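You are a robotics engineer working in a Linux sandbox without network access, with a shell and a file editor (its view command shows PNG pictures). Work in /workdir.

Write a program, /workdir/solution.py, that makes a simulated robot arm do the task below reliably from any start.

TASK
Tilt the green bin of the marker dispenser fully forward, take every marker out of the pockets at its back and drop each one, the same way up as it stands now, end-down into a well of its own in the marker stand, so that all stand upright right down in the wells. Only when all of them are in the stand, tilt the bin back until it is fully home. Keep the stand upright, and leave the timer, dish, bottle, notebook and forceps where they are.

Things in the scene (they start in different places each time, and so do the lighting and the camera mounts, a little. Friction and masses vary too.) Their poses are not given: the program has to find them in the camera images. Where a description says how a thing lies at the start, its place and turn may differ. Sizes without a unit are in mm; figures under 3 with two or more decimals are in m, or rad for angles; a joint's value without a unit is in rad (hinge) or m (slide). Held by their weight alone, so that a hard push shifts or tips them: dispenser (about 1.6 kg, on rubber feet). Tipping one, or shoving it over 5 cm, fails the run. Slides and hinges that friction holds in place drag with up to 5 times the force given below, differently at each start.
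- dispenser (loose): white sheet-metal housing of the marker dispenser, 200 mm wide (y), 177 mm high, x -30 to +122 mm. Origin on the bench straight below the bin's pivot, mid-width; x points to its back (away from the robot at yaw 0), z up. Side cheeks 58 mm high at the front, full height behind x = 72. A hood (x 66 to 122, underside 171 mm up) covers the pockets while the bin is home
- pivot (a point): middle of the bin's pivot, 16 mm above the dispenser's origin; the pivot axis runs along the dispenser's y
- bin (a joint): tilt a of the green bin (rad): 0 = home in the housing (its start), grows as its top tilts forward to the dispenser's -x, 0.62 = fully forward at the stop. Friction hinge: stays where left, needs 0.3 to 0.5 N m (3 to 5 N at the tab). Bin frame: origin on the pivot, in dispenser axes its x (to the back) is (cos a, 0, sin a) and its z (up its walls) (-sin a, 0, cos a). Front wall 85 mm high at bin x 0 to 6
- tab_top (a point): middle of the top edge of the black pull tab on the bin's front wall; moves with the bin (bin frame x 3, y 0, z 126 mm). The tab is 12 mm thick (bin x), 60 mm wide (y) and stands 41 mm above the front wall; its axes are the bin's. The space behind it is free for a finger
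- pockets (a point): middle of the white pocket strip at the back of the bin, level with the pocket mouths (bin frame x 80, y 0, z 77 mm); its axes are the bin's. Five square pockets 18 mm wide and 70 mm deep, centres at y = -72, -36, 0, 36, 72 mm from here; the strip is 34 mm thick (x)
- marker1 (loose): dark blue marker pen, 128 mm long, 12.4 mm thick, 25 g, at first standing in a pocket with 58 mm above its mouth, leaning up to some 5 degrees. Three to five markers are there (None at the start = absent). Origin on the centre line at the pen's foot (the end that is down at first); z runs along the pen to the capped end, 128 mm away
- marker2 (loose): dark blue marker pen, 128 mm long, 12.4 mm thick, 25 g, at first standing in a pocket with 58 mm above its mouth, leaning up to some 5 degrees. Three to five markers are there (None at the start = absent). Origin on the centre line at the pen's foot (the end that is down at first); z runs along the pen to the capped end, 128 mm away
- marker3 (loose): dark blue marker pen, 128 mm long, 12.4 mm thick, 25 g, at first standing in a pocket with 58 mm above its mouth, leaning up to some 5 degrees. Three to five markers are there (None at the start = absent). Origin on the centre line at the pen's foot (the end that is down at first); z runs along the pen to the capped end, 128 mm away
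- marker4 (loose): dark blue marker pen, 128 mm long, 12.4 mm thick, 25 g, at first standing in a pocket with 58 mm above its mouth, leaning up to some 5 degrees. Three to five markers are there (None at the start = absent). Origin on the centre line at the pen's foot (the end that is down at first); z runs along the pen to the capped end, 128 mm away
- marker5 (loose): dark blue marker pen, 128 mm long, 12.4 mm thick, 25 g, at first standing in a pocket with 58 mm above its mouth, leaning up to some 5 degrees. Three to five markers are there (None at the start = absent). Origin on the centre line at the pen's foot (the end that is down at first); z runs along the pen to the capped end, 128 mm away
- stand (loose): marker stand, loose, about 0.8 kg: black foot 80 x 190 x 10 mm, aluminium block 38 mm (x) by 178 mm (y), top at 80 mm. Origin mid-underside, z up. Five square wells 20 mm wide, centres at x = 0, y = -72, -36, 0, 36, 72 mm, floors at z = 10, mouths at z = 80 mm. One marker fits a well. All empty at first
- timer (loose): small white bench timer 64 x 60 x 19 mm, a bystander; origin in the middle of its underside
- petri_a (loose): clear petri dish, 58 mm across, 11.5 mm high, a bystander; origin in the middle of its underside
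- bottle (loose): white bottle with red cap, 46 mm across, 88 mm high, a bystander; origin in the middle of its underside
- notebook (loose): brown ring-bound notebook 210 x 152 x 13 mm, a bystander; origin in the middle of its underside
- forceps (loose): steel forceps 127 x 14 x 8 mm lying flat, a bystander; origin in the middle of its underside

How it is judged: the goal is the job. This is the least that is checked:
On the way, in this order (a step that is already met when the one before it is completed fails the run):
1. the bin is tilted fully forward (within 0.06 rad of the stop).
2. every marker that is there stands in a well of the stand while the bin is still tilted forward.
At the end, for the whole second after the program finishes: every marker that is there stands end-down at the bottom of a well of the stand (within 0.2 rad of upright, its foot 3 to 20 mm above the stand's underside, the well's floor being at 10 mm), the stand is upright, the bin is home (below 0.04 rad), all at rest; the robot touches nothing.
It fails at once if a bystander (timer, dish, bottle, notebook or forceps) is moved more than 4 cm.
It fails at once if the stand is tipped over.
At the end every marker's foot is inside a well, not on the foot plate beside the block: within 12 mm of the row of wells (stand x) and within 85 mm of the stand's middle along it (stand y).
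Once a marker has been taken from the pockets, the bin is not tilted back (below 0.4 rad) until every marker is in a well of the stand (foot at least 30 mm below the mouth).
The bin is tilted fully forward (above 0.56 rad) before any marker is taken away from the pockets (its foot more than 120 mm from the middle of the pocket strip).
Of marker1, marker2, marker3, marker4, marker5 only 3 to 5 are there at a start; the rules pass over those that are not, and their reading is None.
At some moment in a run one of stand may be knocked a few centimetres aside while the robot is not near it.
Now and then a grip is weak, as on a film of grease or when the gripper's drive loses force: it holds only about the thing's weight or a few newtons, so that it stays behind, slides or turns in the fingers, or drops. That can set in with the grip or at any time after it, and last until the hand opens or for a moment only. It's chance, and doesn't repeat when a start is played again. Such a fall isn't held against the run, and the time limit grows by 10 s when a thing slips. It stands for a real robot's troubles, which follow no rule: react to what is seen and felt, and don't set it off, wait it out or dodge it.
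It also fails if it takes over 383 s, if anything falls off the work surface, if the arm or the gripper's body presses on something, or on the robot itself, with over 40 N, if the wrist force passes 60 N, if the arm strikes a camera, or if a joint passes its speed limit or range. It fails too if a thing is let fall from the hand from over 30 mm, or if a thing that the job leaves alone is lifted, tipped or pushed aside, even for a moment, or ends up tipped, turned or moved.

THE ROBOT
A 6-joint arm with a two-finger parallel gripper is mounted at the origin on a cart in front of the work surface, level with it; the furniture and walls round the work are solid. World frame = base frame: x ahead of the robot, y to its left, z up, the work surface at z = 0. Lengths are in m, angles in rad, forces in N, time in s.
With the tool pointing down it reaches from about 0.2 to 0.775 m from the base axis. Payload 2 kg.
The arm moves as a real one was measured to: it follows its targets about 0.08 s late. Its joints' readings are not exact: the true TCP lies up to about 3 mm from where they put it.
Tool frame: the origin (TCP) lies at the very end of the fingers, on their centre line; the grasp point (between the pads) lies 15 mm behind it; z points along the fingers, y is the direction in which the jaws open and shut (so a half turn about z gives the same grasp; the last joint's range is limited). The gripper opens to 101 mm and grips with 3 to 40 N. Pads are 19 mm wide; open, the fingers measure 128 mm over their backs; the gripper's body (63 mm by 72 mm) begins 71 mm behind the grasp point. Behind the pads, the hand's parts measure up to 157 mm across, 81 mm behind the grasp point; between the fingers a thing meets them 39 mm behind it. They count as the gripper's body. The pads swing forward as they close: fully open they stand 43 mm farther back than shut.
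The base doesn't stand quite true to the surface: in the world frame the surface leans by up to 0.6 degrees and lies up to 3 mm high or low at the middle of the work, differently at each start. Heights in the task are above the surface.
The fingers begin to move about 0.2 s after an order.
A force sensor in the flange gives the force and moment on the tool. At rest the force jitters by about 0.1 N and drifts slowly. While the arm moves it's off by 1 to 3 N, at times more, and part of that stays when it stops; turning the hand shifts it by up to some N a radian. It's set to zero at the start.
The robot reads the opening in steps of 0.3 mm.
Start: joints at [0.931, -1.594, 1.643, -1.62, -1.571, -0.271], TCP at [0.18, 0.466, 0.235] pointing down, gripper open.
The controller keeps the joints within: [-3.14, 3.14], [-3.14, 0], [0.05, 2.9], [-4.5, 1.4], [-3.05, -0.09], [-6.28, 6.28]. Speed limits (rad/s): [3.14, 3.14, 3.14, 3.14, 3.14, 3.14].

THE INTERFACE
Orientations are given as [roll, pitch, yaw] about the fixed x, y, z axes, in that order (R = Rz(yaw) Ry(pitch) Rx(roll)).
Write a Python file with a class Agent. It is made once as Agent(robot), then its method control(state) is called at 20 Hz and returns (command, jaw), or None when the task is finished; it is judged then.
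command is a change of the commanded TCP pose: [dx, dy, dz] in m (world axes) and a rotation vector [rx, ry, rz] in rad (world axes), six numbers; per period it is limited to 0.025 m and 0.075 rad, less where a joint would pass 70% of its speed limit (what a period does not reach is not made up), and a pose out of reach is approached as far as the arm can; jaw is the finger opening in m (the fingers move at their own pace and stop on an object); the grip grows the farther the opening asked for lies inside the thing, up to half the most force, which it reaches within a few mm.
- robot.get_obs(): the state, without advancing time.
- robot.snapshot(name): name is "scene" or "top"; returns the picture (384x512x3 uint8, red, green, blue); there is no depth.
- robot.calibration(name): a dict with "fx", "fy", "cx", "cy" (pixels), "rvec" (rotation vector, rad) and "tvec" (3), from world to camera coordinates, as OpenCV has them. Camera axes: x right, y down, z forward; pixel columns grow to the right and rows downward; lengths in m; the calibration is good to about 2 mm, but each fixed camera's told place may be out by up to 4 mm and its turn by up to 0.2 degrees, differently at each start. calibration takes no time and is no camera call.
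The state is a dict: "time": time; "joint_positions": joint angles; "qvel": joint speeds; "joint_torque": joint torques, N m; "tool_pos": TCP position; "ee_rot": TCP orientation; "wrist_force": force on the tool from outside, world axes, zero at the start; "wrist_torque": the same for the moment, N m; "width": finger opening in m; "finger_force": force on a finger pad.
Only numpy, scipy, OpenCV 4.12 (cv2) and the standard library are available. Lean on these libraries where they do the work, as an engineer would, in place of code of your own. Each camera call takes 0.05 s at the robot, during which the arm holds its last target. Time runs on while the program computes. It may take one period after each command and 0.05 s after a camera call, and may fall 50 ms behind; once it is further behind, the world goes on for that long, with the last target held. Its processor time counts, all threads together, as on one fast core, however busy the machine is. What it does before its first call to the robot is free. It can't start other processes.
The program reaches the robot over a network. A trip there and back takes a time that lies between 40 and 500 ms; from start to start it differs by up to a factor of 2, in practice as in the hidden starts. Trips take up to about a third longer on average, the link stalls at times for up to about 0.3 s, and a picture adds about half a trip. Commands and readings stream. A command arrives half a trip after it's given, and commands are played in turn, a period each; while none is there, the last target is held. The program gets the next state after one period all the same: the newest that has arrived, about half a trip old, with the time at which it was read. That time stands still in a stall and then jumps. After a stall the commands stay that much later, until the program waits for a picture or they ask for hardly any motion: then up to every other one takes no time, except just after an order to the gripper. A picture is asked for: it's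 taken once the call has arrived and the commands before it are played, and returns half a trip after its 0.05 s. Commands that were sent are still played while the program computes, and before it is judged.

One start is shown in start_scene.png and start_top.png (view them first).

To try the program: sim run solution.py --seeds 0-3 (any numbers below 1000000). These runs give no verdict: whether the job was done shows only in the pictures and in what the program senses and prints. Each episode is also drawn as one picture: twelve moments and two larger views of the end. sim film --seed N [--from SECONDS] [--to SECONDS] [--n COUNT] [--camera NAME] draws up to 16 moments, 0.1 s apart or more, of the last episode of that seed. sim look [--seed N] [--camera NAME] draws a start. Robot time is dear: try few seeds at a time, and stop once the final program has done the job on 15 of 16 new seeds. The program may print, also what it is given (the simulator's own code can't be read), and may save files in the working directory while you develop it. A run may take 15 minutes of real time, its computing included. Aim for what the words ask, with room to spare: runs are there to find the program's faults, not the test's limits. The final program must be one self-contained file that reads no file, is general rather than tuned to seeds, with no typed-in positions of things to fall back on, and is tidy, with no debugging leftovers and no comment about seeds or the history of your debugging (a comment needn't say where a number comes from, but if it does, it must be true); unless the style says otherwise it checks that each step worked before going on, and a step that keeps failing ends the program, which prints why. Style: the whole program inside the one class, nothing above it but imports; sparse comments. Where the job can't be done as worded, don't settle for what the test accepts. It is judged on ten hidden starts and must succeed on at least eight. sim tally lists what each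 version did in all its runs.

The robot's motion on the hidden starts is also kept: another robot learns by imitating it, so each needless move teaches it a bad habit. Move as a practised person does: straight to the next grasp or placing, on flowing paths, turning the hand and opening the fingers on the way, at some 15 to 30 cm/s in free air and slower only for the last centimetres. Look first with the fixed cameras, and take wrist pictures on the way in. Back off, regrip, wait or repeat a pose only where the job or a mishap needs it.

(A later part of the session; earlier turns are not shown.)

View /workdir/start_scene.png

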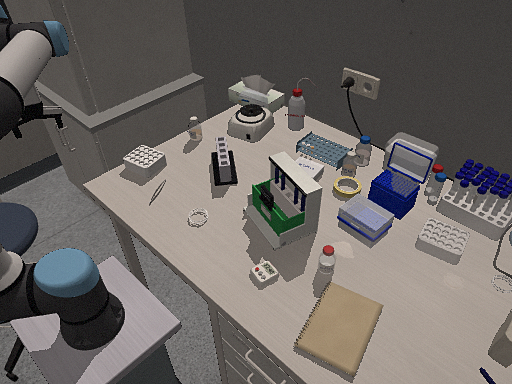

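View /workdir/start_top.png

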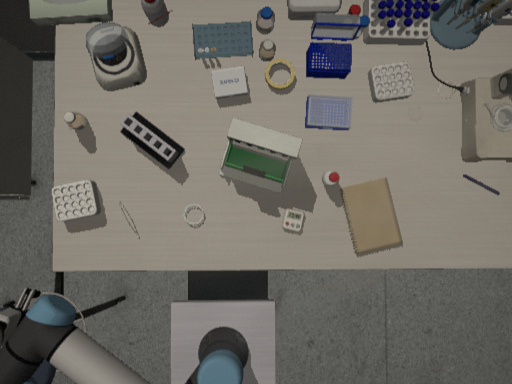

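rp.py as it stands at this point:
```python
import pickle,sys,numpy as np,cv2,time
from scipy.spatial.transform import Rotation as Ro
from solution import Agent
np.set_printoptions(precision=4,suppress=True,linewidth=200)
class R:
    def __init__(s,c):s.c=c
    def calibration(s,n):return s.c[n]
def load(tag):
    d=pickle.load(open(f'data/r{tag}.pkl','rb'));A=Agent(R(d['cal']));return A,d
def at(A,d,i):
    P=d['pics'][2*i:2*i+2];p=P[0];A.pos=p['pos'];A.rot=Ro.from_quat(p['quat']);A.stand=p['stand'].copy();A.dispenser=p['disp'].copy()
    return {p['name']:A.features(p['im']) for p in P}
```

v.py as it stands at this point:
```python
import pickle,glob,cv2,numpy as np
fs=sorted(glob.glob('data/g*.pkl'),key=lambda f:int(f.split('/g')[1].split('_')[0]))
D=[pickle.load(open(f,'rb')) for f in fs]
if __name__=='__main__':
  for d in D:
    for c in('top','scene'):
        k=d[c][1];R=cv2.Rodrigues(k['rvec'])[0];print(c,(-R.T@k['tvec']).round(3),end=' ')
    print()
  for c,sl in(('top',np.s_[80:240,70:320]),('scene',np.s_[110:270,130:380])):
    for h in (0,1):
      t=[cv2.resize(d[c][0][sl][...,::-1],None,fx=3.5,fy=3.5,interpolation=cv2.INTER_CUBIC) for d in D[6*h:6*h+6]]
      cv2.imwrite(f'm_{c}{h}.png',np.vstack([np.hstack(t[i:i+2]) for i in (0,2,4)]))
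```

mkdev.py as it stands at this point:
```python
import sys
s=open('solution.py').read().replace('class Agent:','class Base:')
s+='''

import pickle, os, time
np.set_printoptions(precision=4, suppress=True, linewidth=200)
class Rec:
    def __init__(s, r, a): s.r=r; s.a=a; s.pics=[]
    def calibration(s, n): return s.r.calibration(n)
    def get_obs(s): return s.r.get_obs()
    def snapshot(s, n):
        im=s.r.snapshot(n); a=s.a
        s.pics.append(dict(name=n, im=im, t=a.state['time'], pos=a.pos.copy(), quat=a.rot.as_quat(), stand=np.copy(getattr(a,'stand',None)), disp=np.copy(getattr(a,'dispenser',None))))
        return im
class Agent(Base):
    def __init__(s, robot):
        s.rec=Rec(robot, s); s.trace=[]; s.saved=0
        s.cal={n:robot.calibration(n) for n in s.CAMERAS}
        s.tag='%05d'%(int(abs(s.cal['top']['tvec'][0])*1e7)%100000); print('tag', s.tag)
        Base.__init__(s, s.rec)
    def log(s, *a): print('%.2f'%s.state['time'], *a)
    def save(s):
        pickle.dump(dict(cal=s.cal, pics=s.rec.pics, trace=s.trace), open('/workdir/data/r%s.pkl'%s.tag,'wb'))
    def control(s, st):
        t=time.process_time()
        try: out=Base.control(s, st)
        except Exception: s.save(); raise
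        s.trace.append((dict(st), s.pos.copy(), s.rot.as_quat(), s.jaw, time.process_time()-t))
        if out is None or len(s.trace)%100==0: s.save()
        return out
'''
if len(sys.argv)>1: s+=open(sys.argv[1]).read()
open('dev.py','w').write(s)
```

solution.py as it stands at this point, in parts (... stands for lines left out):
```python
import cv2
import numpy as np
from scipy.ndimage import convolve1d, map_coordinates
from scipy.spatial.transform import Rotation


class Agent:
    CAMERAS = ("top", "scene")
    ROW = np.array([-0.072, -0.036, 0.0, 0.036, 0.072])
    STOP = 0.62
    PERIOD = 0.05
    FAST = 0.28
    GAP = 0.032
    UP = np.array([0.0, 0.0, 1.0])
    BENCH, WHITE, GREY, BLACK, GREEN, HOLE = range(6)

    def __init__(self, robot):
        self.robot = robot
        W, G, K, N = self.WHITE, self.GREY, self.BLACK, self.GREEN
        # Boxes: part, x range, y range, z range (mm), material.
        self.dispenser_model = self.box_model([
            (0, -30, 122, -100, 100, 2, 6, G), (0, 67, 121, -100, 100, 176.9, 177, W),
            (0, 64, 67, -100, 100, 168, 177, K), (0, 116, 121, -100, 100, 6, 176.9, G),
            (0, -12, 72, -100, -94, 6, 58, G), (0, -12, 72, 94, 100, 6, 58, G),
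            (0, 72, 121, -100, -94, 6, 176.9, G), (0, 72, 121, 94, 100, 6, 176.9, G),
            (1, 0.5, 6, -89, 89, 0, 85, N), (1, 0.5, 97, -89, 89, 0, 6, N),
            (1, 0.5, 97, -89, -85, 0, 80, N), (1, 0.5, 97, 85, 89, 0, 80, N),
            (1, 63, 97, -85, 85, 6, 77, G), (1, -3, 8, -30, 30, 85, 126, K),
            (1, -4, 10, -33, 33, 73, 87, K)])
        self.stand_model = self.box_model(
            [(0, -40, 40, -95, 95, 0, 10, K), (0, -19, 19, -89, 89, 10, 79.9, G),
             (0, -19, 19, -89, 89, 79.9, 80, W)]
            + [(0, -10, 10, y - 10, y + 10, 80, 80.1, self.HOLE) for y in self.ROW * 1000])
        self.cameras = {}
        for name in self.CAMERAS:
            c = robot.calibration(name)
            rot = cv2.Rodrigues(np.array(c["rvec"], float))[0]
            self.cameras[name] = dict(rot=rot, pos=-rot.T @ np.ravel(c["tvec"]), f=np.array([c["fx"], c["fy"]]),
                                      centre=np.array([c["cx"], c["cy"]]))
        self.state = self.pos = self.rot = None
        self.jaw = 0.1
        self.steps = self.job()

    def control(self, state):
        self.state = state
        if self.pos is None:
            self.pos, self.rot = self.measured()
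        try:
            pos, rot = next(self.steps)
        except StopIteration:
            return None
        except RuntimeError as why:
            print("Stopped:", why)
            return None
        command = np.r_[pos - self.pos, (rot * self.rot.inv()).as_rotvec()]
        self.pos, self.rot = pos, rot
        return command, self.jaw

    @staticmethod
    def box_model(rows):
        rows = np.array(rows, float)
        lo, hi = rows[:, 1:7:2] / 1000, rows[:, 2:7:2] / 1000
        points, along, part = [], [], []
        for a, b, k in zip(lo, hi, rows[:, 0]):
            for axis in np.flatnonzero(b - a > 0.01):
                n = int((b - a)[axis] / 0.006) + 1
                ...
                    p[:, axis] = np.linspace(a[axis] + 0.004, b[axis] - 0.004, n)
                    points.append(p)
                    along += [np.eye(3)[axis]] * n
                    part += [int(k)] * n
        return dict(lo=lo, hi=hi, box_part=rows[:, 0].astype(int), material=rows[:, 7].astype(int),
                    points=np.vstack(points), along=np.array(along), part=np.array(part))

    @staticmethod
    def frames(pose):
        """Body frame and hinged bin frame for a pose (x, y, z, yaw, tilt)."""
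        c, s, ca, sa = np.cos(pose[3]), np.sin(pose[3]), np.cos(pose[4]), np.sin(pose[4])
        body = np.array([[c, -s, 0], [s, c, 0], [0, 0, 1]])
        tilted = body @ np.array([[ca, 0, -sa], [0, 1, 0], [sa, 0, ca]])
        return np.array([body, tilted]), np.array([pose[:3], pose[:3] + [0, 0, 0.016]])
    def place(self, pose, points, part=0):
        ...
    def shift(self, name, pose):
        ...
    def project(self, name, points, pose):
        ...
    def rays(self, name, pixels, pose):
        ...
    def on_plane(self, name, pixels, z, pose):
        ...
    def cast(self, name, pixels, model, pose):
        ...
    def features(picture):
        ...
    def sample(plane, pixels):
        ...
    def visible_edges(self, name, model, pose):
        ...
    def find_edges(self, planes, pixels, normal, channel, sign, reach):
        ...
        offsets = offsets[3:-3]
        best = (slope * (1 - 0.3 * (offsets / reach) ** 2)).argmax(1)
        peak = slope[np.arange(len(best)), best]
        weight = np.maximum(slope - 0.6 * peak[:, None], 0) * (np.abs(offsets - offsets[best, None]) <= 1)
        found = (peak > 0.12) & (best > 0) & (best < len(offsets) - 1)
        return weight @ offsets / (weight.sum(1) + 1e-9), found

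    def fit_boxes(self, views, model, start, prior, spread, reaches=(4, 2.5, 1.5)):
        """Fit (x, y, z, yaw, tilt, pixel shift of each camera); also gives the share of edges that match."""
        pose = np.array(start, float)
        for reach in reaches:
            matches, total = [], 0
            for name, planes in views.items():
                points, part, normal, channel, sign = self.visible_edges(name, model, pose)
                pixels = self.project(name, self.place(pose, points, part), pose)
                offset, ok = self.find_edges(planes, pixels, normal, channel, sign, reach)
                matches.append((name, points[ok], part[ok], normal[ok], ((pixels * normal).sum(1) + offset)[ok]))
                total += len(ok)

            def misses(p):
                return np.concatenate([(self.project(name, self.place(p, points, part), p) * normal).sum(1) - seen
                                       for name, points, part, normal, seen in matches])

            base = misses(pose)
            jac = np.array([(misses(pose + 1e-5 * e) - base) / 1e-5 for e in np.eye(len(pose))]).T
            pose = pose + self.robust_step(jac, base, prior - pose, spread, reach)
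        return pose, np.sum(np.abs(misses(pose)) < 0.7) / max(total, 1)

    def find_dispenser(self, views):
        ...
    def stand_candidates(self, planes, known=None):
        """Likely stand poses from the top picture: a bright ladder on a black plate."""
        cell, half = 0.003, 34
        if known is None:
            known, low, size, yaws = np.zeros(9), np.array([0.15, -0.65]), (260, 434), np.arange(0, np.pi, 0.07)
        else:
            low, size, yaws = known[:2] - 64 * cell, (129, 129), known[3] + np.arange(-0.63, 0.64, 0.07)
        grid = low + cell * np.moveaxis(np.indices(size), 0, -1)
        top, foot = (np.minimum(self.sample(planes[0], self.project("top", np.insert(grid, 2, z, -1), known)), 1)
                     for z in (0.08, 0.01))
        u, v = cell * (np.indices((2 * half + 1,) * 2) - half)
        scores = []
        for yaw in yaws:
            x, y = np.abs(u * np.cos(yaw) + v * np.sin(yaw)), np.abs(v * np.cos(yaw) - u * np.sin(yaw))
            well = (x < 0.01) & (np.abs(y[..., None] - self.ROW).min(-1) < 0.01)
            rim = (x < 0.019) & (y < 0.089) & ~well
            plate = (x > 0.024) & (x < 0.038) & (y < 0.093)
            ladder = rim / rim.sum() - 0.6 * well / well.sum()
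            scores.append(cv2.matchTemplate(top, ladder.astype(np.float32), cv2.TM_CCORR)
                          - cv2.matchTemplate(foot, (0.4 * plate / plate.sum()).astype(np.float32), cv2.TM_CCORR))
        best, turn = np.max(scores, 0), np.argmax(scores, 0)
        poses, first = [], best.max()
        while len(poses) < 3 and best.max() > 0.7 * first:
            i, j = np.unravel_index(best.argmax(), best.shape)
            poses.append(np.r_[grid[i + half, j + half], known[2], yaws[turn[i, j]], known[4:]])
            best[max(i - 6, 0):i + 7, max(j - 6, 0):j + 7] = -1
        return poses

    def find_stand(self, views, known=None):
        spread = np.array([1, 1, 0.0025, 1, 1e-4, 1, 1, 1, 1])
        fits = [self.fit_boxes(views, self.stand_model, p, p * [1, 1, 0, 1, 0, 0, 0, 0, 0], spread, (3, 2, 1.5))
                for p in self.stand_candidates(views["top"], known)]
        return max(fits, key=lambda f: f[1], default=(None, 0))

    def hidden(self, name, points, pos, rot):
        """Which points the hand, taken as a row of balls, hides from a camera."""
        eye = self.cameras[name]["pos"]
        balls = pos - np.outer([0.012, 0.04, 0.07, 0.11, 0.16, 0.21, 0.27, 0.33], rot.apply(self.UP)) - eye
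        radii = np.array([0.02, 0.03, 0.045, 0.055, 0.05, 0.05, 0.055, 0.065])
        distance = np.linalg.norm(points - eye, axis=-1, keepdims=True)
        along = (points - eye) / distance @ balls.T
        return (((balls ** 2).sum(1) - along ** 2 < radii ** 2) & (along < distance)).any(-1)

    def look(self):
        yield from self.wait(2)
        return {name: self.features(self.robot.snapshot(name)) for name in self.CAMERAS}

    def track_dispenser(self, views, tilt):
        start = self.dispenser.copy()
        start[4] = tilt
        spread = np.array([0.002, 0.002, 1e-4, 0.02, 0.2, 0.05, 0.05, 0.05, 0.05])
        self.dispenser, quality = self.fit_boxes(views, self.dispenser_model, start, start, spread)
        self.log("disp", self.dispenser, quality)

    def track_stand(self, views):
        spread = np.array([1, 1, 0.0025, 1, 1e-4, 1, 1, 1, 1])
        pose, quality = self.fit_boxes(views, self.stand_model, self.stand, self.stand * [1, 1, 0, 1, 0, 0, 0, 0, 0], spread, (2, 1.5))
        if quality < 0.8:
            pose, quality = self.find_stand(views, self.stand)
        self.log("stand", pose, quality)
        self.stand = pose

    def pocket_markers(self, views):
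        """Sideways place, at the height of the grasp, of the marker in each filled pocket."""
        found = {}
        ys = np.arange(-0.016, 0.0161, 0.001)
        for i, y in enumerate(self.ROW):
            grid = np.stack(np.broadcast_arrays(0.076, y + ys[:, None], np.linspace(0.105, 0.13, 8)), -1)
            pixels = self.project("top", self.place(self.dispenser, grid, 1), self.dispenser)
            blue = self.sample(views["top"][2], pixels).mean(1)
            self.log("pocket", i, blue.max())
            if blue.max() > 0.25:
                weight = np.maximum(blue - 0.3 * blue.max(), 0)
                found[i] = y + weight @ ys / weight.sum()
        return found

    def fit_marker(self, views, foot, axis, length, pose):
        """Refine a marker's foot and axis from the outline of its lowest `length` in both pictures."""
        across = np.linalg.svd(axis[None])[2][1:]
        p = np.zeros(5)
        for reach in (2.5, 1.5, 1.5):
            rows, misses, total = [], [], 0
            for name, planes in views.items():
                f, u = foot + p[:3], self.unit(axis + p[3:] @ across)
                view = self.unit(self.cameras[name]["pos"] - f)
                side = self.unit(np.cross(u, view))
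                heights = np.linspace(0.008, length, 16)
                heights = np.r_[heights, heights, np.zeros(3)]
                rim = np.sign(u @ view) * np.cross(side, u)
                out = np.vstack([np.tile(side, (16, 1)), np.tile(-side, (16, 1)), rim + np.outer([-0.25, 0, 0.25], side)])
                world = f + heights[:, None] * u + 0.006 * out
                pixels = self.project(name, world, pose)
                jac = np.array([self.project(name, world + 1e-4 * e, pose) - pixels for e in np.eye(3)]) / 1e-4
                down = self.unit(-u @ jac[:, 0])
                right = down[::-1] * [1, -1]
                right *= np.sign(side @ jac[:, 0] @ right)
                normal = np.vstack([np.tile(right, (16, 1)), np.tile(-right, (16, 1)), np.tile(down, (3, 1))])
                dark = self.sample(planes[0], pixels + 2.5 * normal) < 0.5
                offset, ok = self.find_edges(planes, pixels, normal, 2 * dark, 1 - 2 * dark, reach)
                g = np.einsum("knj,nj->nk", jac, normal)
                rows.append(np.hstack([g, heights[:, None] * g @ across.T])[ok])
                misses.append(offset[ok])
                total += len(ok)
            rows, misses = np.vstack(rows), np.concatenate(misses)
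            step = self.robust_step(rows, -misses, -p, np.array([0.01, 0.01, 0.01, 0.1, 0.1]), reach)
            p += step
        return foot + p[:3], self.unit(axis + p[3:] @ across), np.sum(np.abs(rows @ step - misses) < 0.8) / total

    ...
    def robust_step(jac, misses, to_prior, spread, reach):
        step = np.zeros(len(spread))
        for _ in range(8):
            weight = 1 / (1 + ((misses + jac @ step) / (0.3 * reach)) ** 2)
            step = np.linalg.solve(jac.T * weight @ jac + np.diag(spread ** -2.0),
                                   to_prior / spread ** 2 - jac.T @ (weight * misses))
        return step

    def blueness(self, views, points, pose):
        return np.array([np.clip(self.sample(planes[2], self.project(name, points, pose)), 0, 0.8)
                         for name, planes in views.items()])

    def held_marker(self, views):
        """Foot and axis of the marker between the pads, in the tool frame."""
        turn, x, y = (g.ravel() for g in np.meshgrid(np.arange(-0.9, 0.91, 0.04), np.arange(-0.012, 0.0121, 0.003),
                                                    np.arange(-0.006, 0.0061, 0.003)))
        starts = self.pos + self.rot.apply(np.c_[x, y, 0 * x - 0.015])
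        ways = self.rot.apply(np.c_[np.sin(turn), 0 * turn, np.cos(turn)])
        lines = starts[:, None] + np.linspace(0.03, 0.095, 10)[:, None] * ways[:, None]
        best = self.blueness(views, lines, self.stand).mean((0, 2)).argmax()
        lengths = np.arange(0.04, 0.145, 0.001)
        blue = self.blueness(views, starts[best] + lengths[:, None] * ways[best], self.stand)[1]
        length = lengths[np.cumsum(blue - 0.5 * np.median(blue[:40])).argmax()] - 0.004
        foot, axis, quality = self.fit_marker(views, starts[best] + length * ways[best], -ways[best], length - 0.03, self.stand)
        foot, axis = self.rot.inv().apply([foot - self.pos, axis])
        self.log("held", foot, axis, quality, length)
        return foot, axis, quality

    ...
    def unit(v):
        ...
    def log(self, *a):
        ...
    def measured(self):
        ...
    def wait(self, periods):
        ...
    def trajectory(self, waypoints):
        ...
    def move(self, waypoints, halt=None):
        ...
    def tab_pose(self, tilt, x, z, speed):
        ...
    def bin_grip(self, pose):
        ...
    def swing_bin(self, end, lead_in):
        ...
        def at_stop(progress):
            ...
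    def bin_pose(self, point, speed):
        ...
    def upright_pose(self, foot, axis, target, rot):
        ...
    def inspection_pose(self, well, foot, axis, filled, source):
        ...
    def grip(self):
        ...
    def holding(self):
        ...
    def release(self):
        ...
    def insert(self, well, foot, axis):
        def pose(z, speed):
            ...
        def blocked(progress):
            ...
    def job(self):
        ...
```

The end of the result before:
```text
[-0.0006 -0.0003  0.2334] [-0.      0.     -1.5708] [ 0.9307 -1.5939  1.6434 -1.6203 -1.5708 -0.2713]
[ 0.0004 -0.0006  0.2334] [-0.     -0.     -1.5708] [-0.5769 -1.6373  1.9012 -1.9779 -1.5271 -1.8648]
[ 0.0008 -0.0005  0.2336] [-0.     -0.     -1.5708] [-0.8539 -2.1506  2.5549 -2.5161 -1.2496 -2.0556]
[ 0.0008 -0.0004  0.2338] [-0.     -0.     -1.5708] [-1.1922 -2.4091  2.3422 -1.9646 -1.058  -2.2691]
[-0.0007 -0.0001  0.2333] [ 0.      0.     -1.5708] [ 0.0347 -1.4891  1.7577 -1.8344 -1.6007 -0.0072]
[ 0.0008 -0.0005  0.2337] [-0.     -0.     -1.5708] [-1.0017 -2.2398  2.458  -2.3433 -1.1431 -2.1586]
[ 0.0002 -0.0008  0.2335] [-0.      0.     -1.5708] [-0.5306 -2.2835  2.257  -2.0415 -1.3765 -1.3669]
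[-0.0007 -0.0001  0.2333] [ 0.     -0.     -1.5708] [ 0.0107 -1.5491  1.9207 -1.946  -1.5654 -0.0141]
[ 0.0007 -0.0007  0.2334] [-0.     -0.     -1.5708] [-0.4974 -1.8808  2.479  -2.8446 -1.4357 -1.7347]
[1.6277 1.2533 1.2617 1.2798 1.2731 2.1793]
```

```bash
cd /workdir; python3 - <<'E'
old=open('solution.py').read()
def part(a,b): return old[old.index(a):old.index(b)]
head='''import cv2
import numpy as np
from scipy.ndimage import convolve1d, map_coordinates
from scipy.spatial.transform import Rotation


class Agent:
    """Tilts the dispenser's bin forward, moves its markers to the stand and tilts the bin home.

    A thing's pose is (x, y, z, yaw, bin tilt, pixel shift of the top camera, of the scene camera).
    A waypoint is (TCP position, rotation, speed). A hold is a marker's (foot, axis) in the tool frame.
    """

    CAMERAS = ("top", "scene")
    ROW = np.array([-0.072, -0.036, 0.0, 0.036, 0.072])
    STOP = 0.62
    LENGTH = 0.128
    PERIOD = 0.05
    FAST = 0.28
    GAP = 0.032
    UP = np.array([0.0, 0.0, 1.0])
    BENCH, WHITE, GREY, BLACK, GREEN, HOLE = range(6)

'''
init=part("    def __init__","        self.state = self.pos")+'''        # Points on the outside of the hand in the tool frame, from the finger tips to the wrist.
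        self.hand = np.array([[i * x, j * y, -z] for x, y, z in (
            (0.0095, 0.027, 0.0), (0.0095, 0.029, 0.014), (0.014, 0.032, 0.028), (0.017, 0.04, 0.045),
            (0.018, 0.048, 0.065), (0.032, 0.048, 0.086), (0.032, 0.04, 0.115), (0.032, 0.04, 0.15),
            (0.045, 0.045, 0.19), (0.045, 0.045, 0.24), (0.06, 0.06, 0.3)) for i in (-1, 1) for j in (-1, -0.5, 0.5, 1)])
        self.state = self.pos = self.rot = None
        self.dispenser = self.stand = None
        self.filled = []
        self.stale = 0
        self.jaw = self.GAP
        self.steps = self.job()

    def control(self, state):
        self.stale = self.stale + 1 if self.state and state["time"] == self.state["time"] else 0
'''+part("        self.state = state","    @staticmethod\n    def box_model")
geo="    # ---- geometry and cameras\n\n"+'''    @staticmethod
    def unit(v):
        return v / np.linalg.norm(v, axis=-1, keepdims=True)

'''+part("    @staticmethod\n    def box_model","    @staticmethod\n    def features")+part("    def hidden","    def look")
vis="    # ---- seeing\n\n"+part("    @staticmethod\n    def features","    def fit_boxes")+part("    @staticmethod\n    def robust_step","    def blueness")+part("    def fit_boxes","    def find_stand")
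vis=vis.replace("0.003, 34","0.004, 25").replace("(260, 434), np.arange(0, np.pi, 0.07)","(195, 325), np.arange(0, np.pi, 0.09)").replace("64 * cell, (129, 129), known[3] + np.arange(-0.63, 0.64, 0.07)","50 * cell, (101, 101), known[3] + np.arange(-0.72, 0.73, 0.09)").replace("max(i - 6, 0):i + 7, max(j - 6, 0):j + 7","max(i - 5, 0):i + 6, max(j - 5, 0):j + 6")
vis+='''    def track_stand(self, views):
        def fit(start, reaches):
            prior = start * [1, 1, 0, 1, 0, 0, 0, 0, 0]
            spread = np.array([1, 1, 0.0025, 1, 1e-4, 1, 1, 1, 1])
            return self.fit_boxes(views, self.stand_model, start, prior, spread, reaches)

        fits = [] if self.stand is None else [fit(self.stand, (2, 1.5))]
        if not fits or fits[0][1] < 0.75 or np.linalg.norm(fits[0][0][:2] - self.stand[:2]) > 0.002:
            fits += [fit(start, (3, 2, 1.5)) for start in self.stand_candidates(views["top"], self.stand)]
        pose, quality = max(fits, key=lambda f: f[1], default=(None, 0))
        self.log("stand", pose, quality, len(fits))
        if quality > 0.55:
            self.stand = pose
        return quality > 0.55

    def track_dispenser(self, views, tilt):
        def fit(slide, angle):
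            start = self.dispenser.copy()
            start[:3], start[4] = self.place(start, [slide, 0, 0]), angle
            spread = np.array([0.005, 0.005, 1e-4, 0.03, 0.2, 0.05, 0.05, 0.05, 0.05])
            return self.fit_boxes(views, self.dispenser_model, start, start, spread)

        pose, quality = fit(0, tilt)
        if quality < 0.85 * self.first_quality:
            slid = [fit(s * np.sign(0.3 - tilt), tilt + a * np.sign(0.3 - tilt))
                    for s, a in ((0.008, 0.06), (0.016, 0.12), (0.024, 0.2), (0.032, 0.3), (0.04, 0.42))]
            pose, quality = max(slid + [(pose, quality)], key=lambda f: f[1])
        self.log("disp", pose, quality)
        if quality < 0.4:
            raise RuntimeError("the dispenser is no longer recognised")
        self.dispenser = pose
        if np.linalg.norm(pose[:2] - self.first_place) > 0.04:
            raise RuntimeError("the dispenser slides instead of the bin turning")

'''+part("    def pocket_markers","    def fit_marker").replace('            self.log("pocket", i, blue.max())\n','').replace("blue.max() > 0.25","blue.max() > 0.3")+'''    def filled_wells(self, views):
        """The wells with a marker's cap above them; a well behind the hand keeps its last state."""
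        leans = np.stack(np.meshgrid(*[np.linspace(-0.008, 0.008, 5)] * 2, [0]), -1).reshape(-1, 1, 3)
        shaft = leans * [[0.6], [0.8], [1]] + np.outer([0.11, 0.122, 0.134], self.UP)
        filled = []
        for i, y in enumerate(self.ROW):
            points = self.place(self.stand, shaft + [0, y, 0])
            seen = [(~self.hidden(name, points, self.pos, self.rot)).all() for name in self.CAMERAS]
            blue = self.blueness(views, points, self.stand).mean(2)[seen]
            self.log("well", i, seen, blue.min(0).max() if any(seen) else None)
            if blue.min(0).max() > 0.25 if seen[0] else i in self.filled:
                filled.append(i)
        return filled

'''+part("    def blueness","    def held_marker")+part("    def fit_marker","    @staticmethod\n    def robust_step")+'''    def held_marker(self, views, expected):
        """The hold of the marker between the pads, or None if it is not seen well."""
        first = np.arctan2(-expected[1][0], -expected[1][2])
        turn, aside, y = (g.ravel() for g in np.meshgrid(
            np.arange(-1.3, 1.31, 0.04), np.arange(-0.018, 0.0181, 0.003), np.arange(-0.006, 0.0061, 0.003)))
        starts = self.pos + self.rot.apply(np.c_[aside * np.cos(turn), y, -0.015 - aside * np.sin(turn)])
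        ways = self.rot.apply(np.c_[np.sin(turn), 0 * turn, np.cos(turn)])
        lines = starts[:, None] + np.linspace(0.03, 0.095, 10)[:, None] * ways[:, None]
        score = self.blueness(views, lines, self.stand).mean((0, 2))
        best = np.argmax(score - 0.05 * np.abs(turn - first))
        lengths = np.arange(0.04, 0.15, 0.001)
        blue = self.blueness(views, starts[best] + lengths[:, None] * ways[best], self.stand)[1]
        length = lengths[np.cumsum(blue - 0.5 * np.median(blue[:50])).argmax()] - 0.004
        foot, axis, quality = self.fit_marker(views, starts[best] + length * ways[best], -ways[best],
                                              length - 0.03, self.stand)
        foot, axis = self.rot.inv().apply([foot - self.pos, axis])
        self.log("held", foot, axis, quality, length, score[best])
        return (foot, axis) if score[best] > 0.3 and quality > 0.6 and length > 0.07 and abs(axis[1]) < 0.15 else None

    def fallen_marker(self, views):
        """Foot and axis of a marker that is in neither a pocket nor a well, or None."""
        top = views["top"]
        mask = ((top[2] > 0.25) & (top[0] < 0.7) & ~self.blue_at_start).astype(np.uint8)
        known = [self.place(self.stand, [[0, self.ROW[i], 0.075], [0, self.ROW[i], 0.14]]) for i in self.filled]
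        known += [self.place(self.dispenser, [[0.076, y, 0.075], [0.076, y, 0.135]], 1)
                  for y in self.pocket_markers(views).values()]
        for ends in known:
            a, b = self.project("top", ends, self.stand).round().astype(int).tolist()
            cv2.line(mask, a, b, 0, 9)
        count, labels = cv2.connectedComponents(cv2.dilate(mask, np.ones((5, 5), np.uint8)))
        blob = max((np.argwhere((labels == i) & (mask > 0))[:, ::-1] for i in range(1, count)), key=len, default=[])
        if len(blob) < 25:
            return None
        line = cv2.fitLine(blob.astype(np.float32), cv2.DIST_HUBER, 0, 0.01, 0.01).ravel()
        extent = (blob - line[2:]) @ line[:2]
        tips = line[2:] + np.outer([extent.min() + 0.5, extent.max() - 0.5], line[:2])
        # Either tip is an end of the marker; its height and the slope are read from both pictures.
        starts, ways = [], []
        for near, far in (tips, tips[::-1]):
            ray = self.rays("top", near, self.stand)
            flat = self.unit(np.diff(self.on_plane("top", np.array([near, far]), 0, self.stand), axis=0)[0])
            for slope in np.arange(-2.0, 2.01, 0.04):
                starts.append(self.on_plane("top", near, self.stand[2] + np.arange(0.006, 0.2, 0.005)[:, None], self.stand))
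                ways.append(np.tile(self.unit(flat - slope * abs(slope) * ray), (len(starts[-1]), 1)))
        starts, ways = np.vstack(starts), np.vstack(ways)
        lines = starts[:, None] + np.linspace(0.004, self.LENGTH - 0.004, 14)[:, None] * ways[:, None]
        covered = np.ptp(self.project("top", lines[:, [0, -1]], self.stand) @ line[:2], axis=1) > np.ptp(extent) - 8
        score = self.blueness(views, lines, self.stand).mean((0, 2)) - 0.5 * lines[:, :, 2].mean(1)
        best = np.argmax(score - (lines[:, -1, 2] < self.stand[2]) - ~covered)
        foot, axis = starts[best], ways[best]
        foot, axis, quality = self.fit_marker(views, foot, axis, self.LENGTH - 0.008, self.stand)
        self.log("fallen", foot, axis, quality, score[best], len(blob))
        if self.cap_evidence(views, foot, axis) < 0:
            foot, axis = foot + self.LENGTH * axis, -axis
        return foot, axis

    def cap_evidence(self, views, foot, axis):
        return axis[2]

'''
motion='''    # ---- moving

    def measured(self):
        return np.array(self.state["tool_pos"], float), Rotation.from_euler("xyz", self.state["ee_rot"])

    @staticmethod
    def arm(joints):
        """TCP frame and Jacobian of the arm, which has a UR5e's dimensions."""
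        frame, origins, axes = np.diag([-1.0, -1, 1, 1]), [], []
        for q, d, a, twist in zip(joints - [0, 0, 0, 0, 0, np.pi / 2], (0.1625, 0, 0, 0.1333, 0.0997, 0.3331),
                                  (0, -0.425, -0.3922, 0, 0, 0), (1, 0, 0, 1, -1, 0)):
            origins.append(frame[:3, 3])
            axes.append(frame[:3, 2])
            c, s, flat = np.cos(q), np.sin(q), 1 - abs(twist)
            frame = frame @ [[c, -s * flat, s * twist, a * c], [s, c * flat, -c * twist, a * s],
                             [0, twist, flat, d], [0, 0, 0, 1]]
        return frame, np.hstack([np.cross(axes, frame[:3, 3] - origins), axes]).T

    def route(self, waypoints):
        """Times and knots (position, quaternion, progress) along waypoints, and whether the arm can follow."""
        joints = np.array(self.state["joint_positions"], float)
        knots, times, feasible = [np.r_[self.pos, self.rot.as_quat(), 0]], [0.0], True
        frame, jac = self.arm(joints)
        for i, (pos, rot, speed) in enumerate([(self.pos, self.rot, 0)] + waypoints):
            last = knots[-1]
            start = Rotation.from_quat(last[3:7])
            turn = (rot * start.inv()).as_rotvec()
            distance, angle = np.linalg.norm(pos - last[:3]), np.linalg.norm(turn)
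            n = int(max(distance / 0.03, angle / 0.15)) + 1
            for share in np.arange(1, n + 1) / n:
                p, r = last[:3] + share * (pos - last[:3]), Rotation.from_rotvec(share * turn) * start
                miss = np.r_[p - frame[:3, 3], cv2.Rodrigues(r.as_matrix() @ frame[:3, :3].T)[0].ravel()]
                step = np.linalg.solve(jac.T @ jac + 1e-6 * np.eye(6), jac.T @ miss).clip(-0.5, 0.5)
                joints += step
                frame, jac = self.arm(joints)
                feasible &= bool(np.all((joints > [-3, -3, 0.2, -4.3, -2.8, -6]) & (joints < [3, -0.2, 2.75, 1.2, -0.35, 6]))
                                 and np.linalg.norm(p - frame[:3, 3]) < 0.01)
                if i:
                    times.append(times[-1] + max(distance / n / speed, angle / n / 1.2, np.abs(step).max() / 1.8, 1e-3))
                    knots.append(np.r_[p, r.as_quat() * np.copysign(1, r.as_quat() @ knots[-1][3:7]), i - 1 + share])
        return times, knots, feasible

    def move(self, waypoints, halt=None):
        """Follow waypoints with rounded corners; True if `halt(progress)` ended the move early."""
        times, knots, _ = self.route(waypoints)
        ticks = np.arange(-2, np.ceil(times[-1] / self.PERIOD) + 4) * self.PERIOD
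        path = np.array([np.interp(ticks, times, column) for column in np.transpose(knots)]).T
        window = np.hanning(9)[1:-1]
        for point in convolve1d(path, window / window.sum(), axis=0, mode="nearest"):
            while halt and self.stale > 1:
                yield from self.wait(1)
            if halt and halt(point[7]):
                return True
            yield point[:3], Rotation.from_quat(point[3:7])
        return False

    def wait(self, periods):
        for _ in range(periods):
            yield self.pos, self.rot

    def offset(self, step, speed):
        """A waypoint at a step in the tool frame from where the hand is."""
        pos, rot = self.measured()
        return pos + rot.apply(step), rot, speed

    def pictures(self):
        return {name: self.features(self.robot.snapshot(name)) for name in self.CAMERAS}

    def look(self):
        yield from self.wait(1)
        views = self.pictures()
        self.state = self.robot.get_obs()
        self.pos, self.rot = self.measured()
        return views

    def touch(self, waypoints, limit=3.0):
        """Follow waypoints, ending the last leg when the finger tips press on something."""
        forces = []

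        def pressed(progress):
            forces.append(-self.rot.apply(self.UP) @ self.state["wrist_force"])
            if progress < len(waypoints) - 1.5:
                del forces[:-6]
                return forces[-1] > min(forces) + 12
            return forces[-1] > np.median(forces) + limit

        return (yield from self.move(waypoints, pressed))

    def holding(self):
        return 0.008 < self.state["width"] < 0.018

    def grip(self):
        self.jaw = 0.0
        for _ in range(30):
            yield from self.wait(1)
            if self.state["finger_force"] > 10 or self.state["width"] < 0.006:
                break
        return self.holding() and self.state["finger_force"] > 10

    def release(self):
        self.jaw = self.GAP
        for _ in range(30):
            yield from self.wait(1)
            if self.state["width"] > 0.018:
                return
        raise RuntimeError("the fingers do not open")

    # ---- the bin

    def bin_point(self, point, tilt=None):
        pose = self.dispenser.copy()
        pose[4] = pose[4] if tilt is None else tilt
        return self.place(pose, point, 1)

    def leaning(self, angle):
        """The hand leaning forward by an angle, its jaws across the bin's walls."""
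        pose = np.r_[self.dispenser[:4], angle]
        return Rotation.from_matrix(self.frames(pose)[0][1] @ [[0, 1, 0], [1, 0, 0], [0, 0, -1]])

    def at_bin(self, point, speed):
        return self.bin_point(point), self.leaning(self.dispenser[4]), speed

    def at_tab(self, tilt, depth, gap, speed):
        """The rear pad `depth` down behind the tab's top edge and `gap` away from it."""
        rot = self.leaning(0.25 + 0.63 * tilt)
        return self.bin_point([0.009, 0, 0.126], tilt) + rot.apply([0, gap - self.GAP / 2, depth + 0.0025]), rot, speed

    def pull_bin(self, path):
        """Hook the tab and pull to the stop. The pad slides down the tab, so its friction holds the housing down."""
        start = min(self.dispenser[4], self.STOP - 0.13)
        self.jaw = self.GAP
        path = path + [self.at_tab(start, -0.025, 0.009, self.FAST), self.at_tab(start, 0.008, 0.006, 0.14),
                       self.at_tab(start + 0.05, 0.02, 0, 0.04)]
        path += [self.at_tab(start + 0.05 + s * (self.STOP - 0.11 - start), 0.02 + 0.005 * s, 0, 0.08)
                 for s in np.linspace(0.2, 1, 5)]
        near, rot, _ = path[-1]
        forces = []

        def at_stop(_):
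            forces.append(self.state["finger_force"])
            arrived = (self.measured()[0] - near) @ rot.apply([0, 1, 0]) < 0.001
            strain = np.linalg.norm(self.state["wrist_force"]) > 48
            return strain or arrived and forces[-1] > 1.1 * np.median(forces[-7:]) + 0.5 and min(forces[-7:]) > 0

        felt = yield from self.move(path + [self.at_tab(self.STOP + 0.12, 0.027, 0, 0.014)], at_stop)
        self.log("pull", felt, np.round(forces[-45::3], 1), (self.measured()[0] - self.at_tab(self.STOP, 0.025, 0, 0)[0]) @ rot.apply([0, 1, 0]))
        self.drag = 2 * np.median(forces[-12:])
        return [self.offset([0, 0.006, -0.002], 0.06), self.offset([0, 0.009, -0.04], 0.2)]

    def push_bin(self, side):
        """Roll the bin home with the shut finger tips on the edge of the pocket strip, beside the tab.

        A push on the tab would shove the housing; this one also presses it down.
        """
        edge = np.array([0.064, side * 0.062, 0.077])
        rot = self.leaning(0.72)
        axis, spot = rot.apply(self.UP), self.bin_point(edge)
        self.jaw = 0.0
        if not (yield from self.touch([(spot - 0.03 * axis, rot, 0.2), (spot - 0.008 * axis, rot, 0.1),
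                                       (spot + 0.012 * axis, rot, 0.012)])):
            return [self.offset([0, 0, -0.05], 0.2)]
        hub, body = self.bin_point(edge * [0, 1, 0]), self.frames(self.dispenser)[0][0]
        home, full = np.arctan2(edge[0], edge[2]), np.hypot(edge[0], edge[2])
        x, _, z = (self.pos - hub) @ body
        angle, radius, rate, forces = np.arctan2(x, z), np.hypot(x, z), 0.1, []
        self.log("touch", (self.measured()[0] - spot) @ axis)
        while angle < home + 0.12:
            x, _, z = (self.measured()[0] - hub) @ body
            reached = np.arctan2(x, z)
            forces.append(-self.state["wrist_force"] @ body @ [np.cos(reached), 0, -np.sin(reached)])
            if np.linalg.norm(self.state["wrist_force"]) > 48:
                break
            if reached > home - 0.08 and forces[-1] > np.median(forces[-7:]) + 3:
                break
            if self.stale < 2:
                # Aiming a little inside the measured radius gives a steady press towards the pivot.
                press = np.interp(home - reached, [0, self.STOP], [0.45, 1.5]) * np.clip(self.drag, 6, 20) / 9000
                radius += 0.5 * (np.clip(np.hypot(x, z) - press, full - 0.012, full + 0.012) - radius)
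                rate = np.clip(3 * (home - 0.06 - angle), 0.11, min(0.55, rate + 0.07))
                angle += rate * self.PERIOD
            yield hub + body @ [radius * np.sin(angle), 0, radius * np.cos(angle)], rot
        self.log("push", reached - home, np.round(forces[-45::3], 1))
        return [self.offset([0, 0, -0.05], 0.2)]

    # ---- the markers

    def collides(self, pos, rot, well=None):
        """Whether the hand would meet the bench, the dispenser, the stand or a marker in another well."""
        points = pos + rot.apply(self.hand)
        if points[:, 2].min() < self.stand[2] + 0.001:
            return True
        for model, pose in ((self.dispenser_model, self.dispenser), (self.stand_model, self.stand)):
            rots, origins = self.frames(pose)
            local = ((points - origins[:, None]) @ rots)[model["box_part"]]
            if np.any(np.all((local > model["lo"][:, None] - 0.005) & (local < model["hi"][:, None] + 0.005), -1)):
                return True
        pens = [self.place(self.stand, [0, self.ROW[i], z]) for i in self.filled if i != well for z in (0.1, 0.12, 0.135)]
        return any(np.linalg.norm(points - pen, axis=1).min() < 0.016 for pen in pens)

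    def upright(self, hold, jaws):
        """The hand's rotation that stands the held marker upright with the jaws along a direction."""
        return Rotation.align_vectors([self.UP, jaws], [hold[1], [0, 1, 0]], weights=[np.inf, 1])[0]

    def at_well(self, well, hold, rot, height, speed):
        return self.place(self.stand, [0, self.ROW[well], height]) - rot.apply(hold[0]), rot, speed

    def placing(self, well, hold, lead_in):
        """The hand's rotation for putting a marker in a well: jaws across the row if that is free and in reach."""
        current = lead_in[-1][1] if lead_in else self.rot
        options = []
        for turn in np.arange(8) * np.pi / 4:
            rot = self.upright(hold, [np.cos(self.stand[3] + turn), np.sin(self.stand[3] + turn), 0])
            options.append(((rot * current.inv()).magnitude() + 2.5 * np.sin(turn) ** 2, rot))
        for _, rot in sorted(options, key=lambda o: o[0]):
            path = [self.at_well(well, hold, rot, height, self.FAST) for height in (0.165, 0.016)]
            if not self.collides(*path[1][:2], well) and self.route(lead_in + path)[2]:
                return rot
        return None

    def inspection(self, well, hold, upright, lead_in, tried):
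        """A waypoint close over the well from which both cameras see the held marker and most of the stand."""
        mouth = self.place(self.stand, [0, self.ROW[well], 0.08])
        source = lead_in[-1][0] if lead_in else self.pos
        inward = np.arctan2(-mouth[1], -mouth[0])
        radius, turn, lean = (g.ravel() for g in np.meshgrid([0.015, 0.04, 0.07], np.arange(8) * np.pi / 4,
                                                            np.arange(-2, 3) * 0.8))
        spots = mouth + np.c_[radius * np.cos(turn), radius * np.sin(turn), 0 * turn + 0.085]
        ups = self.unit(self.unit(self.cameras["top"]["pos"] - spots)
                        + 0.48 * np.c_[np.cos(inward + lean), np.sin(inward + lean), 0 * lean])
        rots = Rotation.from_rotvec(self.unit(np.cross(self.UP, ups)) * np.arccos(ups[:, 2:])) * upright
        places, axes = spots - rots.apply(hold[0]), rots.apply(self.UP)
        shafts = spots[:, None] + np.array([-0.015, 0, 0.02, 0.04, 0.06])[:, None] * ups[:, None]
        stand = self.place(self.stand, [[x, y, 0.08] for x in (-0.02, 0.02) for y in self.ROW * 1.2])
        pens = [self.place(self.stand, [0, self.ROW[i], z]) for i in self.filled for z in (0.09, 0.11, 0.13)]
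        cost = 5 * radius + 3 * np.linalg.norm(places - source, axis=1) + 0.5 * np.arccos(-axes[:, 2]) + 0.1 * np.abs(lean)
        for name in self.CAMERAS:
            pixels = self.project(name, shafts, self.stand)
            cost += self.sample(self.clutter[name], pixels).mean(1)
            cost += 1.5 * self.hidden(name, stand, places, rots).mean(1) + 3 * self.hidden(name, shafts, places, rots).mean(1)
            if pens:
                gaps = np.linalg.norm(pixels[:, :, None] - self.project(name, np.array(pens), self.stand), axis=-1)
                cost += 2 * np.mean(gaps.min(2) < 9, 1)
        for pos in tried:
            cost += np.linalg.norm(places - pos, axis=1) < 0.035
        for i in np.argsort(cost)[:15]:
            waypoint = (places[i], rots[int(i)], self.FAST)
            if not self.collides(*waypoint[:2]) and self.route(lead_in + [waypoint])[2]:
                return waypoint
        return self.at_well(well, hold, upright, 0.165, self.FAST)

    def free_well(self, remaining):
        """The farthest of the free wells nearest the robot, so that the near side stays clear."""
        free = sorted(set(range(5)) - set(self.filled),
                      key=lambda i: np.linalg.norm(self.place(self.stand, [0, self.ROW[i], 0])))
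        return free[:remaining][-1]

    def insert(self, well, hold, rot):
        """Lower the marker until its foot is just above the well's floor; False if it is blocked or lost."""
        tips = rot.apply(self.hand[:8] - hold[0])[:, 2].min()
        foot, mouth = self.pos + self.rot.apply(hold[0]), self.place(self.stand, [0, self.ROW[well], 0])
        way = np.linspace(foot[:2], mouth[:2], 8)
        crossing = any(np.linalg.norm(way - self.place(self.stand, [0, self.ROW[i], 0])[:2], axis=1).min() < 0.028
                       for i in self.filled)
        path = [self.at_well(well, hold, rot, height, speed) for height, speed in (
            (0.155 if crossing else 0.125, 0.22), (0.09, 0.16), (0.072, 0.04), (max(0.016, 0.088 - tips), 0.11))]
        forces = []

        def blocked(progress):
            forces.append(self.state["wrist_force"][2])
            if progress < 2.3:
                del forces[:-6]
            return forces[-1] > np.median(forces) + (8 if progress < 2.3 else 5) or not self.holding()

        halted = yield from self.move(path, blocked)
        for _ in range(0 if halted else 2):
            yield from self.wait(1)
            halted = halted or blocked(4)
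        depth = self.place(self.stand, [0, 0, 0.08])[2] - (self.measured()[0] + rot.apply(hold[0]))[2]
        self.log("insert", halted, depth, np.round(np.array(forces[::2]) - forces[0], 1))
        return self.holding() and (not halted or depth > 0.05)

    def deliver(self, lead_in, hold, remaining):
        """Carry the gripped marker to a free well and let go; False if it is lost on the way."""
        tried = []
        for _ in range(5):
            well = self.free_well(remaining)
            rot = self.placing(well, hold, lead_in)
            if rot is None:
                raise RuntimeError("no free well is within reach")
            waypoint = self.inspection(well, hold, rot, lead_in, tried)
            tried.append(waypoint[0])
            if (yield from self.move(lead_in + [waypoint], lambda _: self.state["width"] < 0.008)):
                return False
            views = yield from self.look()
            lead_in = []
            seen = self.track_stand(views) and self.held_marker(views, hold)
            if not self.holding():
                return False
            if not seen:
                if self.state["finger_force"] < 5 and len(tried) > 1:
                    return False
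                continue
            hold = seen
            rot = self.placing(well, hold, [])
            if rot is None:
                continue
            if (yield from self.insert(well, hold, rot)):
                yield from self.release()
                self.filled.append(well)
                return True
            if not self.holding():
                return False
            lead_in = [(self.at_well(well, hold, rot, 0.17, 0)[0], rot, 0.15)]
        raise RuntimeError("the marker does not go into its well")

    def fetch_from_pocket(self, path, y, remaining):
        path = path + [self.at_bin([0.08, y, 0.16], self.FAST), self.at_bin([0.08, y, 0.105], 0.13)]

        def close_early(progress):
            if progress > len(path) - 0.4:
                self.jaw = 0.0

        self.jaw = self.GAP
        yield from self.move(path, close_early)
        if not (yield from self.grip()):
            yield from self.release()
            return False
        self.log("grip", self.state["width"], self.state["wrist_force"])
        out = [self.at_bin([0.08, y, 0.12], 0.1), self.at_bin([0.08, y, 0.255], 0.22)]
        return (yield from self.deliver(out, (np.array([0, 0, 0.096]), -self.UP), remaining))

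    def fallen_grasp(self, foot, axis):
        """Waypoints that end on a fallen marker from the side of its cap, and the hold this gives."""
        across = self.unit(np.cross(axis, self.UP + 1e-3))
        options = []
        for slant in (0, 0.4, 0.75, 0.95):
            for roll in np.arange(-6, 6) * np.pi / 6:
                jaws = Rotation.from_rotvec(roll * axis).apply(across)
                down = -np.cos(slant) * axis - np.sin(slant) * np.cross(jaws, axis)
                if down[2] > -0.62:
                    continue
                for height in (0.11, 0.095):
                    spot = foot + height * axis
                    depth = min(0.012, (spot[2] - self.stand[2] - 0.002 - 0.0095 * np.hypot(*down[:2])) / -down[2])
                    for y in (jaws, -jaws):
                        rot = Rotation.from_matrix(np.c_[np.cross(y, down), y, down])
                        cost = slant + 2 * down[2] - 10 * height + 0.15 * (rot * self.rot.inv()).magnitude()
                        options.append((cost, spot + depth * down, rot))
        for _, pos, rot in sorted(options, key=lambda o: o[0]):
            for back in (-rot.apply(self.UP), self.UP):
                if any(self.collides(pos + s * back, rot) for s in (0, 0.015, 0.03, 0.05)):
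                    continue
                above = pos + 0.05 * back
                path = [(np.r_[above[:2], 0.25], rot, self.FAST), (above, rot, 0.22), (pos + 0.008 * back, rot, 0.1)]
                if not any(self.collides(p, rot) for p in np.linspace(above, path[0][0], 8)) and self.route(path)[2]:
                    return path + [(pos, rot, 0.03)], tuple(rot.inv().apply([foot - pos, axis]))
        return None

    def fetch_fallen(self, path, hold, remaining):
        pos, rot, _ = path[-1]
        on_bench = (pos + rot.apply(self.hand))[:, 2].min() < self.stand[2] + 0.006
        if on_bench:
            path[-1] = (pos - 0.009 * self.UP, rot, 0.01)
        self.jaw = self.GAP
        if (yield from self.touch(path)):
            # The finger tips swing forward as they close.
            yield from self.move([(self.measured()[0] + 0.002 * self.UP, rot, 0.03)])
        self.log("fallen touch", self.pos - pos)
        if not (yield from self.grip()):
            yield from self.release()
            return False
        self.log("grip", self.state["width"], self.state["wrist_force"])
        out = [(self.pos + 0.02 * self.UP, rot, 0.1), (np.r_[self.pos[:2], 0.3], rot, 0.22)]
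        return (yield from self.deliver(out, hold, remaining))

    def rise(self):
        """Straight up to where the fingers clear the markers."""
        return [(np.r_[self.pos[:2], max(self.pos[2] + 0.02, 0.19)], self.rot, 0.22)]

    def take_stock(self, path):
        """Look after a move; gives the pictures and the markers still in pockets."""
        yield from self.move(path)
        views = yield from self.look()
        self.track_dispenser(views, self.dispenser[4])
        if not self.track_stand(views):
            raise RuntimeError("the stand is no longer recognised")
        self.filled = self.filled_wells(views)
        return views, self.pocket_markers(views)

    def open_bin(self):
        path = [self.at_tab(0, -0.08, -0.005, self.FAST)]
        for _ in range(3):
            away = yield from self.pull_bin(path)
            yield from self.move(away + [(self.bin_point([0.035, 0, 0.165], self.STOP), self.leaning(self.STOP), 0.2)])
            views = yield from self.look()
            self.track_dispenser(views, self.STOP)
            if self.dispenser[4] > self.STOP - 0.025:
                self.dispenser[4] = min(self.dispenser[4], self.STOP + 0.005)
                return self.pocket_markers(views)
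            path = []
        raise RuntimeError("the bin does not tilt fully forward")

    def close_bin(self, side):
        for _ in range(3):
            away = yield from self.push_bin(side)
            yield from self.move(away + [self.offset([0, 0, -0.11], self.FAST)])
            self.track_dispenser((yield from self.look()), 0)
            if self.dispenser[4] < 0.025:
                return
        raise RuntimeError("the bin does not go home")

    def job(self):
        parked = (self.pos, self.rot, self.FAST)
        views = self.pictures()
        self.clutter = {name: cv2.blur(0.5 * (p[0] < 0.5) + 2.0 * (p[2] > 0.2), (7, 7)) for name, p in views.items()}
        self.blue_at_start = cv2.dilate(np.uint8(views["top"][2] > 0.2), np.ones((3, 3), np.uint8)) > 0
        self.dispenser, self.first_quality = self.find_dispenser(views)
        if self.first_quality < 0.4 or not self.track_stand(views):
            raise RuntimeError("the dispenser and the stand were not both found")
        self.log("start", self.dispenser, self.first_quality)
        self.first_place = self.dispenser[:2].copy()
        side = np.sign((self.stand[:3] - self.dispenser[:3]) @ self.frames(self.dispenser)[0][0][:, 1])

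        pockets = yield from self.open_bin()
        total, mishaps, path = len(pockets), 0, []
        self.log(pockets)
        if total < 3:
            raise RuntimeError("fewer than three markers are seen in the pockets")
        while True:
            if pockets:
                y = pockets.pop(max(pockets, key=lambda i: side * i))
                if path:
                    path.append(self.at_bin([0.07, y + side * 0.02, 0.21], self.FAST))
                done = yield from self.fetch_from_pocket(path, y, total - len(self.filled))
                path = self.rise()
                if done and pockets:
                    continue
            self.jaw = 0.0 if len(self.filled) == total else self.GAP
            _, pockets = yield from self.take_stock(path + [self.at_bin([0.03, side * 0.062, 0.17], self.FAST)])
            total, path = max(total, len(self.filled) + len(pockets)), []
            self.log("stock", self.filled, pockets)
            if len(self.filled) == total:
                break
            mishaps += 1
            if mishaps > 8:
                raise RuntimeError("too many markers slipped or were missed")
            if len(self.filled) + len(pockets) < total:
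                views, pockets = yield from self.take_stock([self.offset([0, 0, -0.08], self.FAST), parked])
                marker = len(self.filled) + len(pockets) < total and self.fallen_marker(views)
                grasp = marker and self.fallen_grasp(*marker)
                if grasp:
                    yield from self.fetch_fallen(*grasp, total - len(self.filled))
                    path = self.rise()
                elif pockets or len(self.filled) == total:
                    path = [self.at_bin([0.07, 0, 0.24], self.FAST)]
                else:
                    raise RuntimeError("a fallen marker cannot be found or reached")
        yield from self.close_bin(side)

    def log(self, *a):
        pass
'''
s=head+init+geo+vis+motion
a=s.index("    def hidden");b=s.index("    # ---- seeing")
s=s[:a]+'''    def hidden(self, name, points, pos, rot):
        """Which points the hand, taken as a row of balls, hides from a camera."""
        eye = self.cameras[name]["pos"]
        backs = np.array([0.012, 0.04, 0.07, 0.11, 0.16, 0.21, 0.27, 0.33])
        radii = np.array([0.02, 0.03, 0.045, 0.055, 0.05, 0.05, 0.055, 0.065])
        balls = (pos - eye)[..., None] - rot.apply(self.UP)[..., None] * backs
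        distance = np.linalg.norm(points - eye, axis=-1, keepdims=True)
        along = (points - eye) / distance @ balls
        return (((balls ** 2).sum(-2, keepdims=True) - along ** 2 < radii ** 2) & (along < distance)).any(-1)

'''+s[b:]
open('solution.py','w').write(s)
s=open('mkdev.py').read().replace("%100==0","%20==0").replace("s.trace.append((dict(st), s.pos.copy(), s.rot.as_quat(), s.jaw, time.process_time()-t))","s.trace.append((dict(st), s.pos.copy(), s.rot.as_quat(), s.jaw, time.process_time()-t))")
open('mkdev.py','w').write(s)
E
cat > t4.py <<'E'
from rp import *
from v import D
for d in D:
    A=Agent(R({c:d[c][1] for c in Agent.CAMERAS}));A.state=d['st'];A.pos,A.rot=A.measured();V={c:A.features(d[c][0]) for c in A.CAMERAS}
    t=time.process_time();A.dispenser,q=A.find_dispenser(V);ok=A.track_stand(V);t1=time.process_time();A.dispenser[4]=.62
    A.clutter={name: cv2.blur(0.5 * (p[0] < 0.5) + 2.0 * (p[2] > 0.2), (7, 7)) for name, p in V.items()}
    o=[]
    for y in (-.072,.072):
      for w in range(5):
        t2=time.process_time();lead=[A.at_bin([.08,y,.105],.2),A.at_bin([.08,y,.255],.2)];hold=(np.array([0,0,.096]),-A.UP);r=A.placing(w,hold,lead)
        o.append(r is not None and round(np.degrees(np.arccos(-A.inspection(w,hold,r,lead,[])[1].apply(A.UP)[2]))))
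    print(round(q,2),ok,A.stand[:4],round(t1-t,2),o,round(time.process_time()-t2,3),A.filled_wells(V))
E
OMP_NUM_THREADS=1 python3 t4.py
```

```text
0.94 True [ 0.6721 -0.1443 -0.0022  1.8275] 0.31 [32, 31, 32, 30, 29, 28, 31, 32, 30, 31] 0.033 []
0.88 True [ 0.505   0.1461 -0.0017  1.6045] 0.25 [32, 32, 26, 30, 28, 32, 32, 26, 30, 29] 0.045 []
0.68 True [0.6446 0.1818 0.0006 2.5823] 0.22 [32, 33, 33, 32, 30, 32, 31, 30, 32, 31] 0.03 []
0.87 True [ 0.6239 -0.0639 -0.0012  2.4127] 0.27 [31, 31, 31, 30, 29, 31, 31, 31, 30, 29] 0.027 []
0.75 True [ 0.569   0.3217 -0.0007  2.5056] 0.24 [33, 32, 28, 28, 26, 33, 32, 31, 28, 28] 0.027 []
0.71 True [ 0.6421 -0.0791 -0.0025  1.4689] 0.24 [33, 31, 30, 26, 26, 32, 31, 30, 26, 26] 0.03 []
0.8 True [ 0.5064 -0.1105 -0.0023  2.809 ] 0.23 [27, 28, 28, 29, 29, 25, 28, 28, 29, 29] 0.03 []
0.79 True [ 0.6419 -0.0551 -0.0009  2.2165] 0.23 [32, 32, 31, 30, 30, 32, 32, 31, 31, 30] 0.031 []
0.91 True [ 0.5214  0.1743 -0.0005  1.9895] 0.23 [29, 27, 30, 29, 29, 29, 27, 31, 29, 30] 0.032 []
0.75 True [ 0.5835  0.2085 -0.001   2.9518] 0.24 [31, 30, 33, 32, 32, 31, 30, 33, 32, 32] 0.027 []
0.95 True [ 0.4476 -0.1391 -0.0037  2.8936] 0.23 [27, 25, 28, 28, 29, 27, 25, 28, 28, 29] 0.03 []
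0.8 True [ 0.5077 -0.1145 -0.0031  0.0225] 0.22 [31, 30, 29, 29, 27, 31, 30, 29, 29, 27] 0.029 []
```

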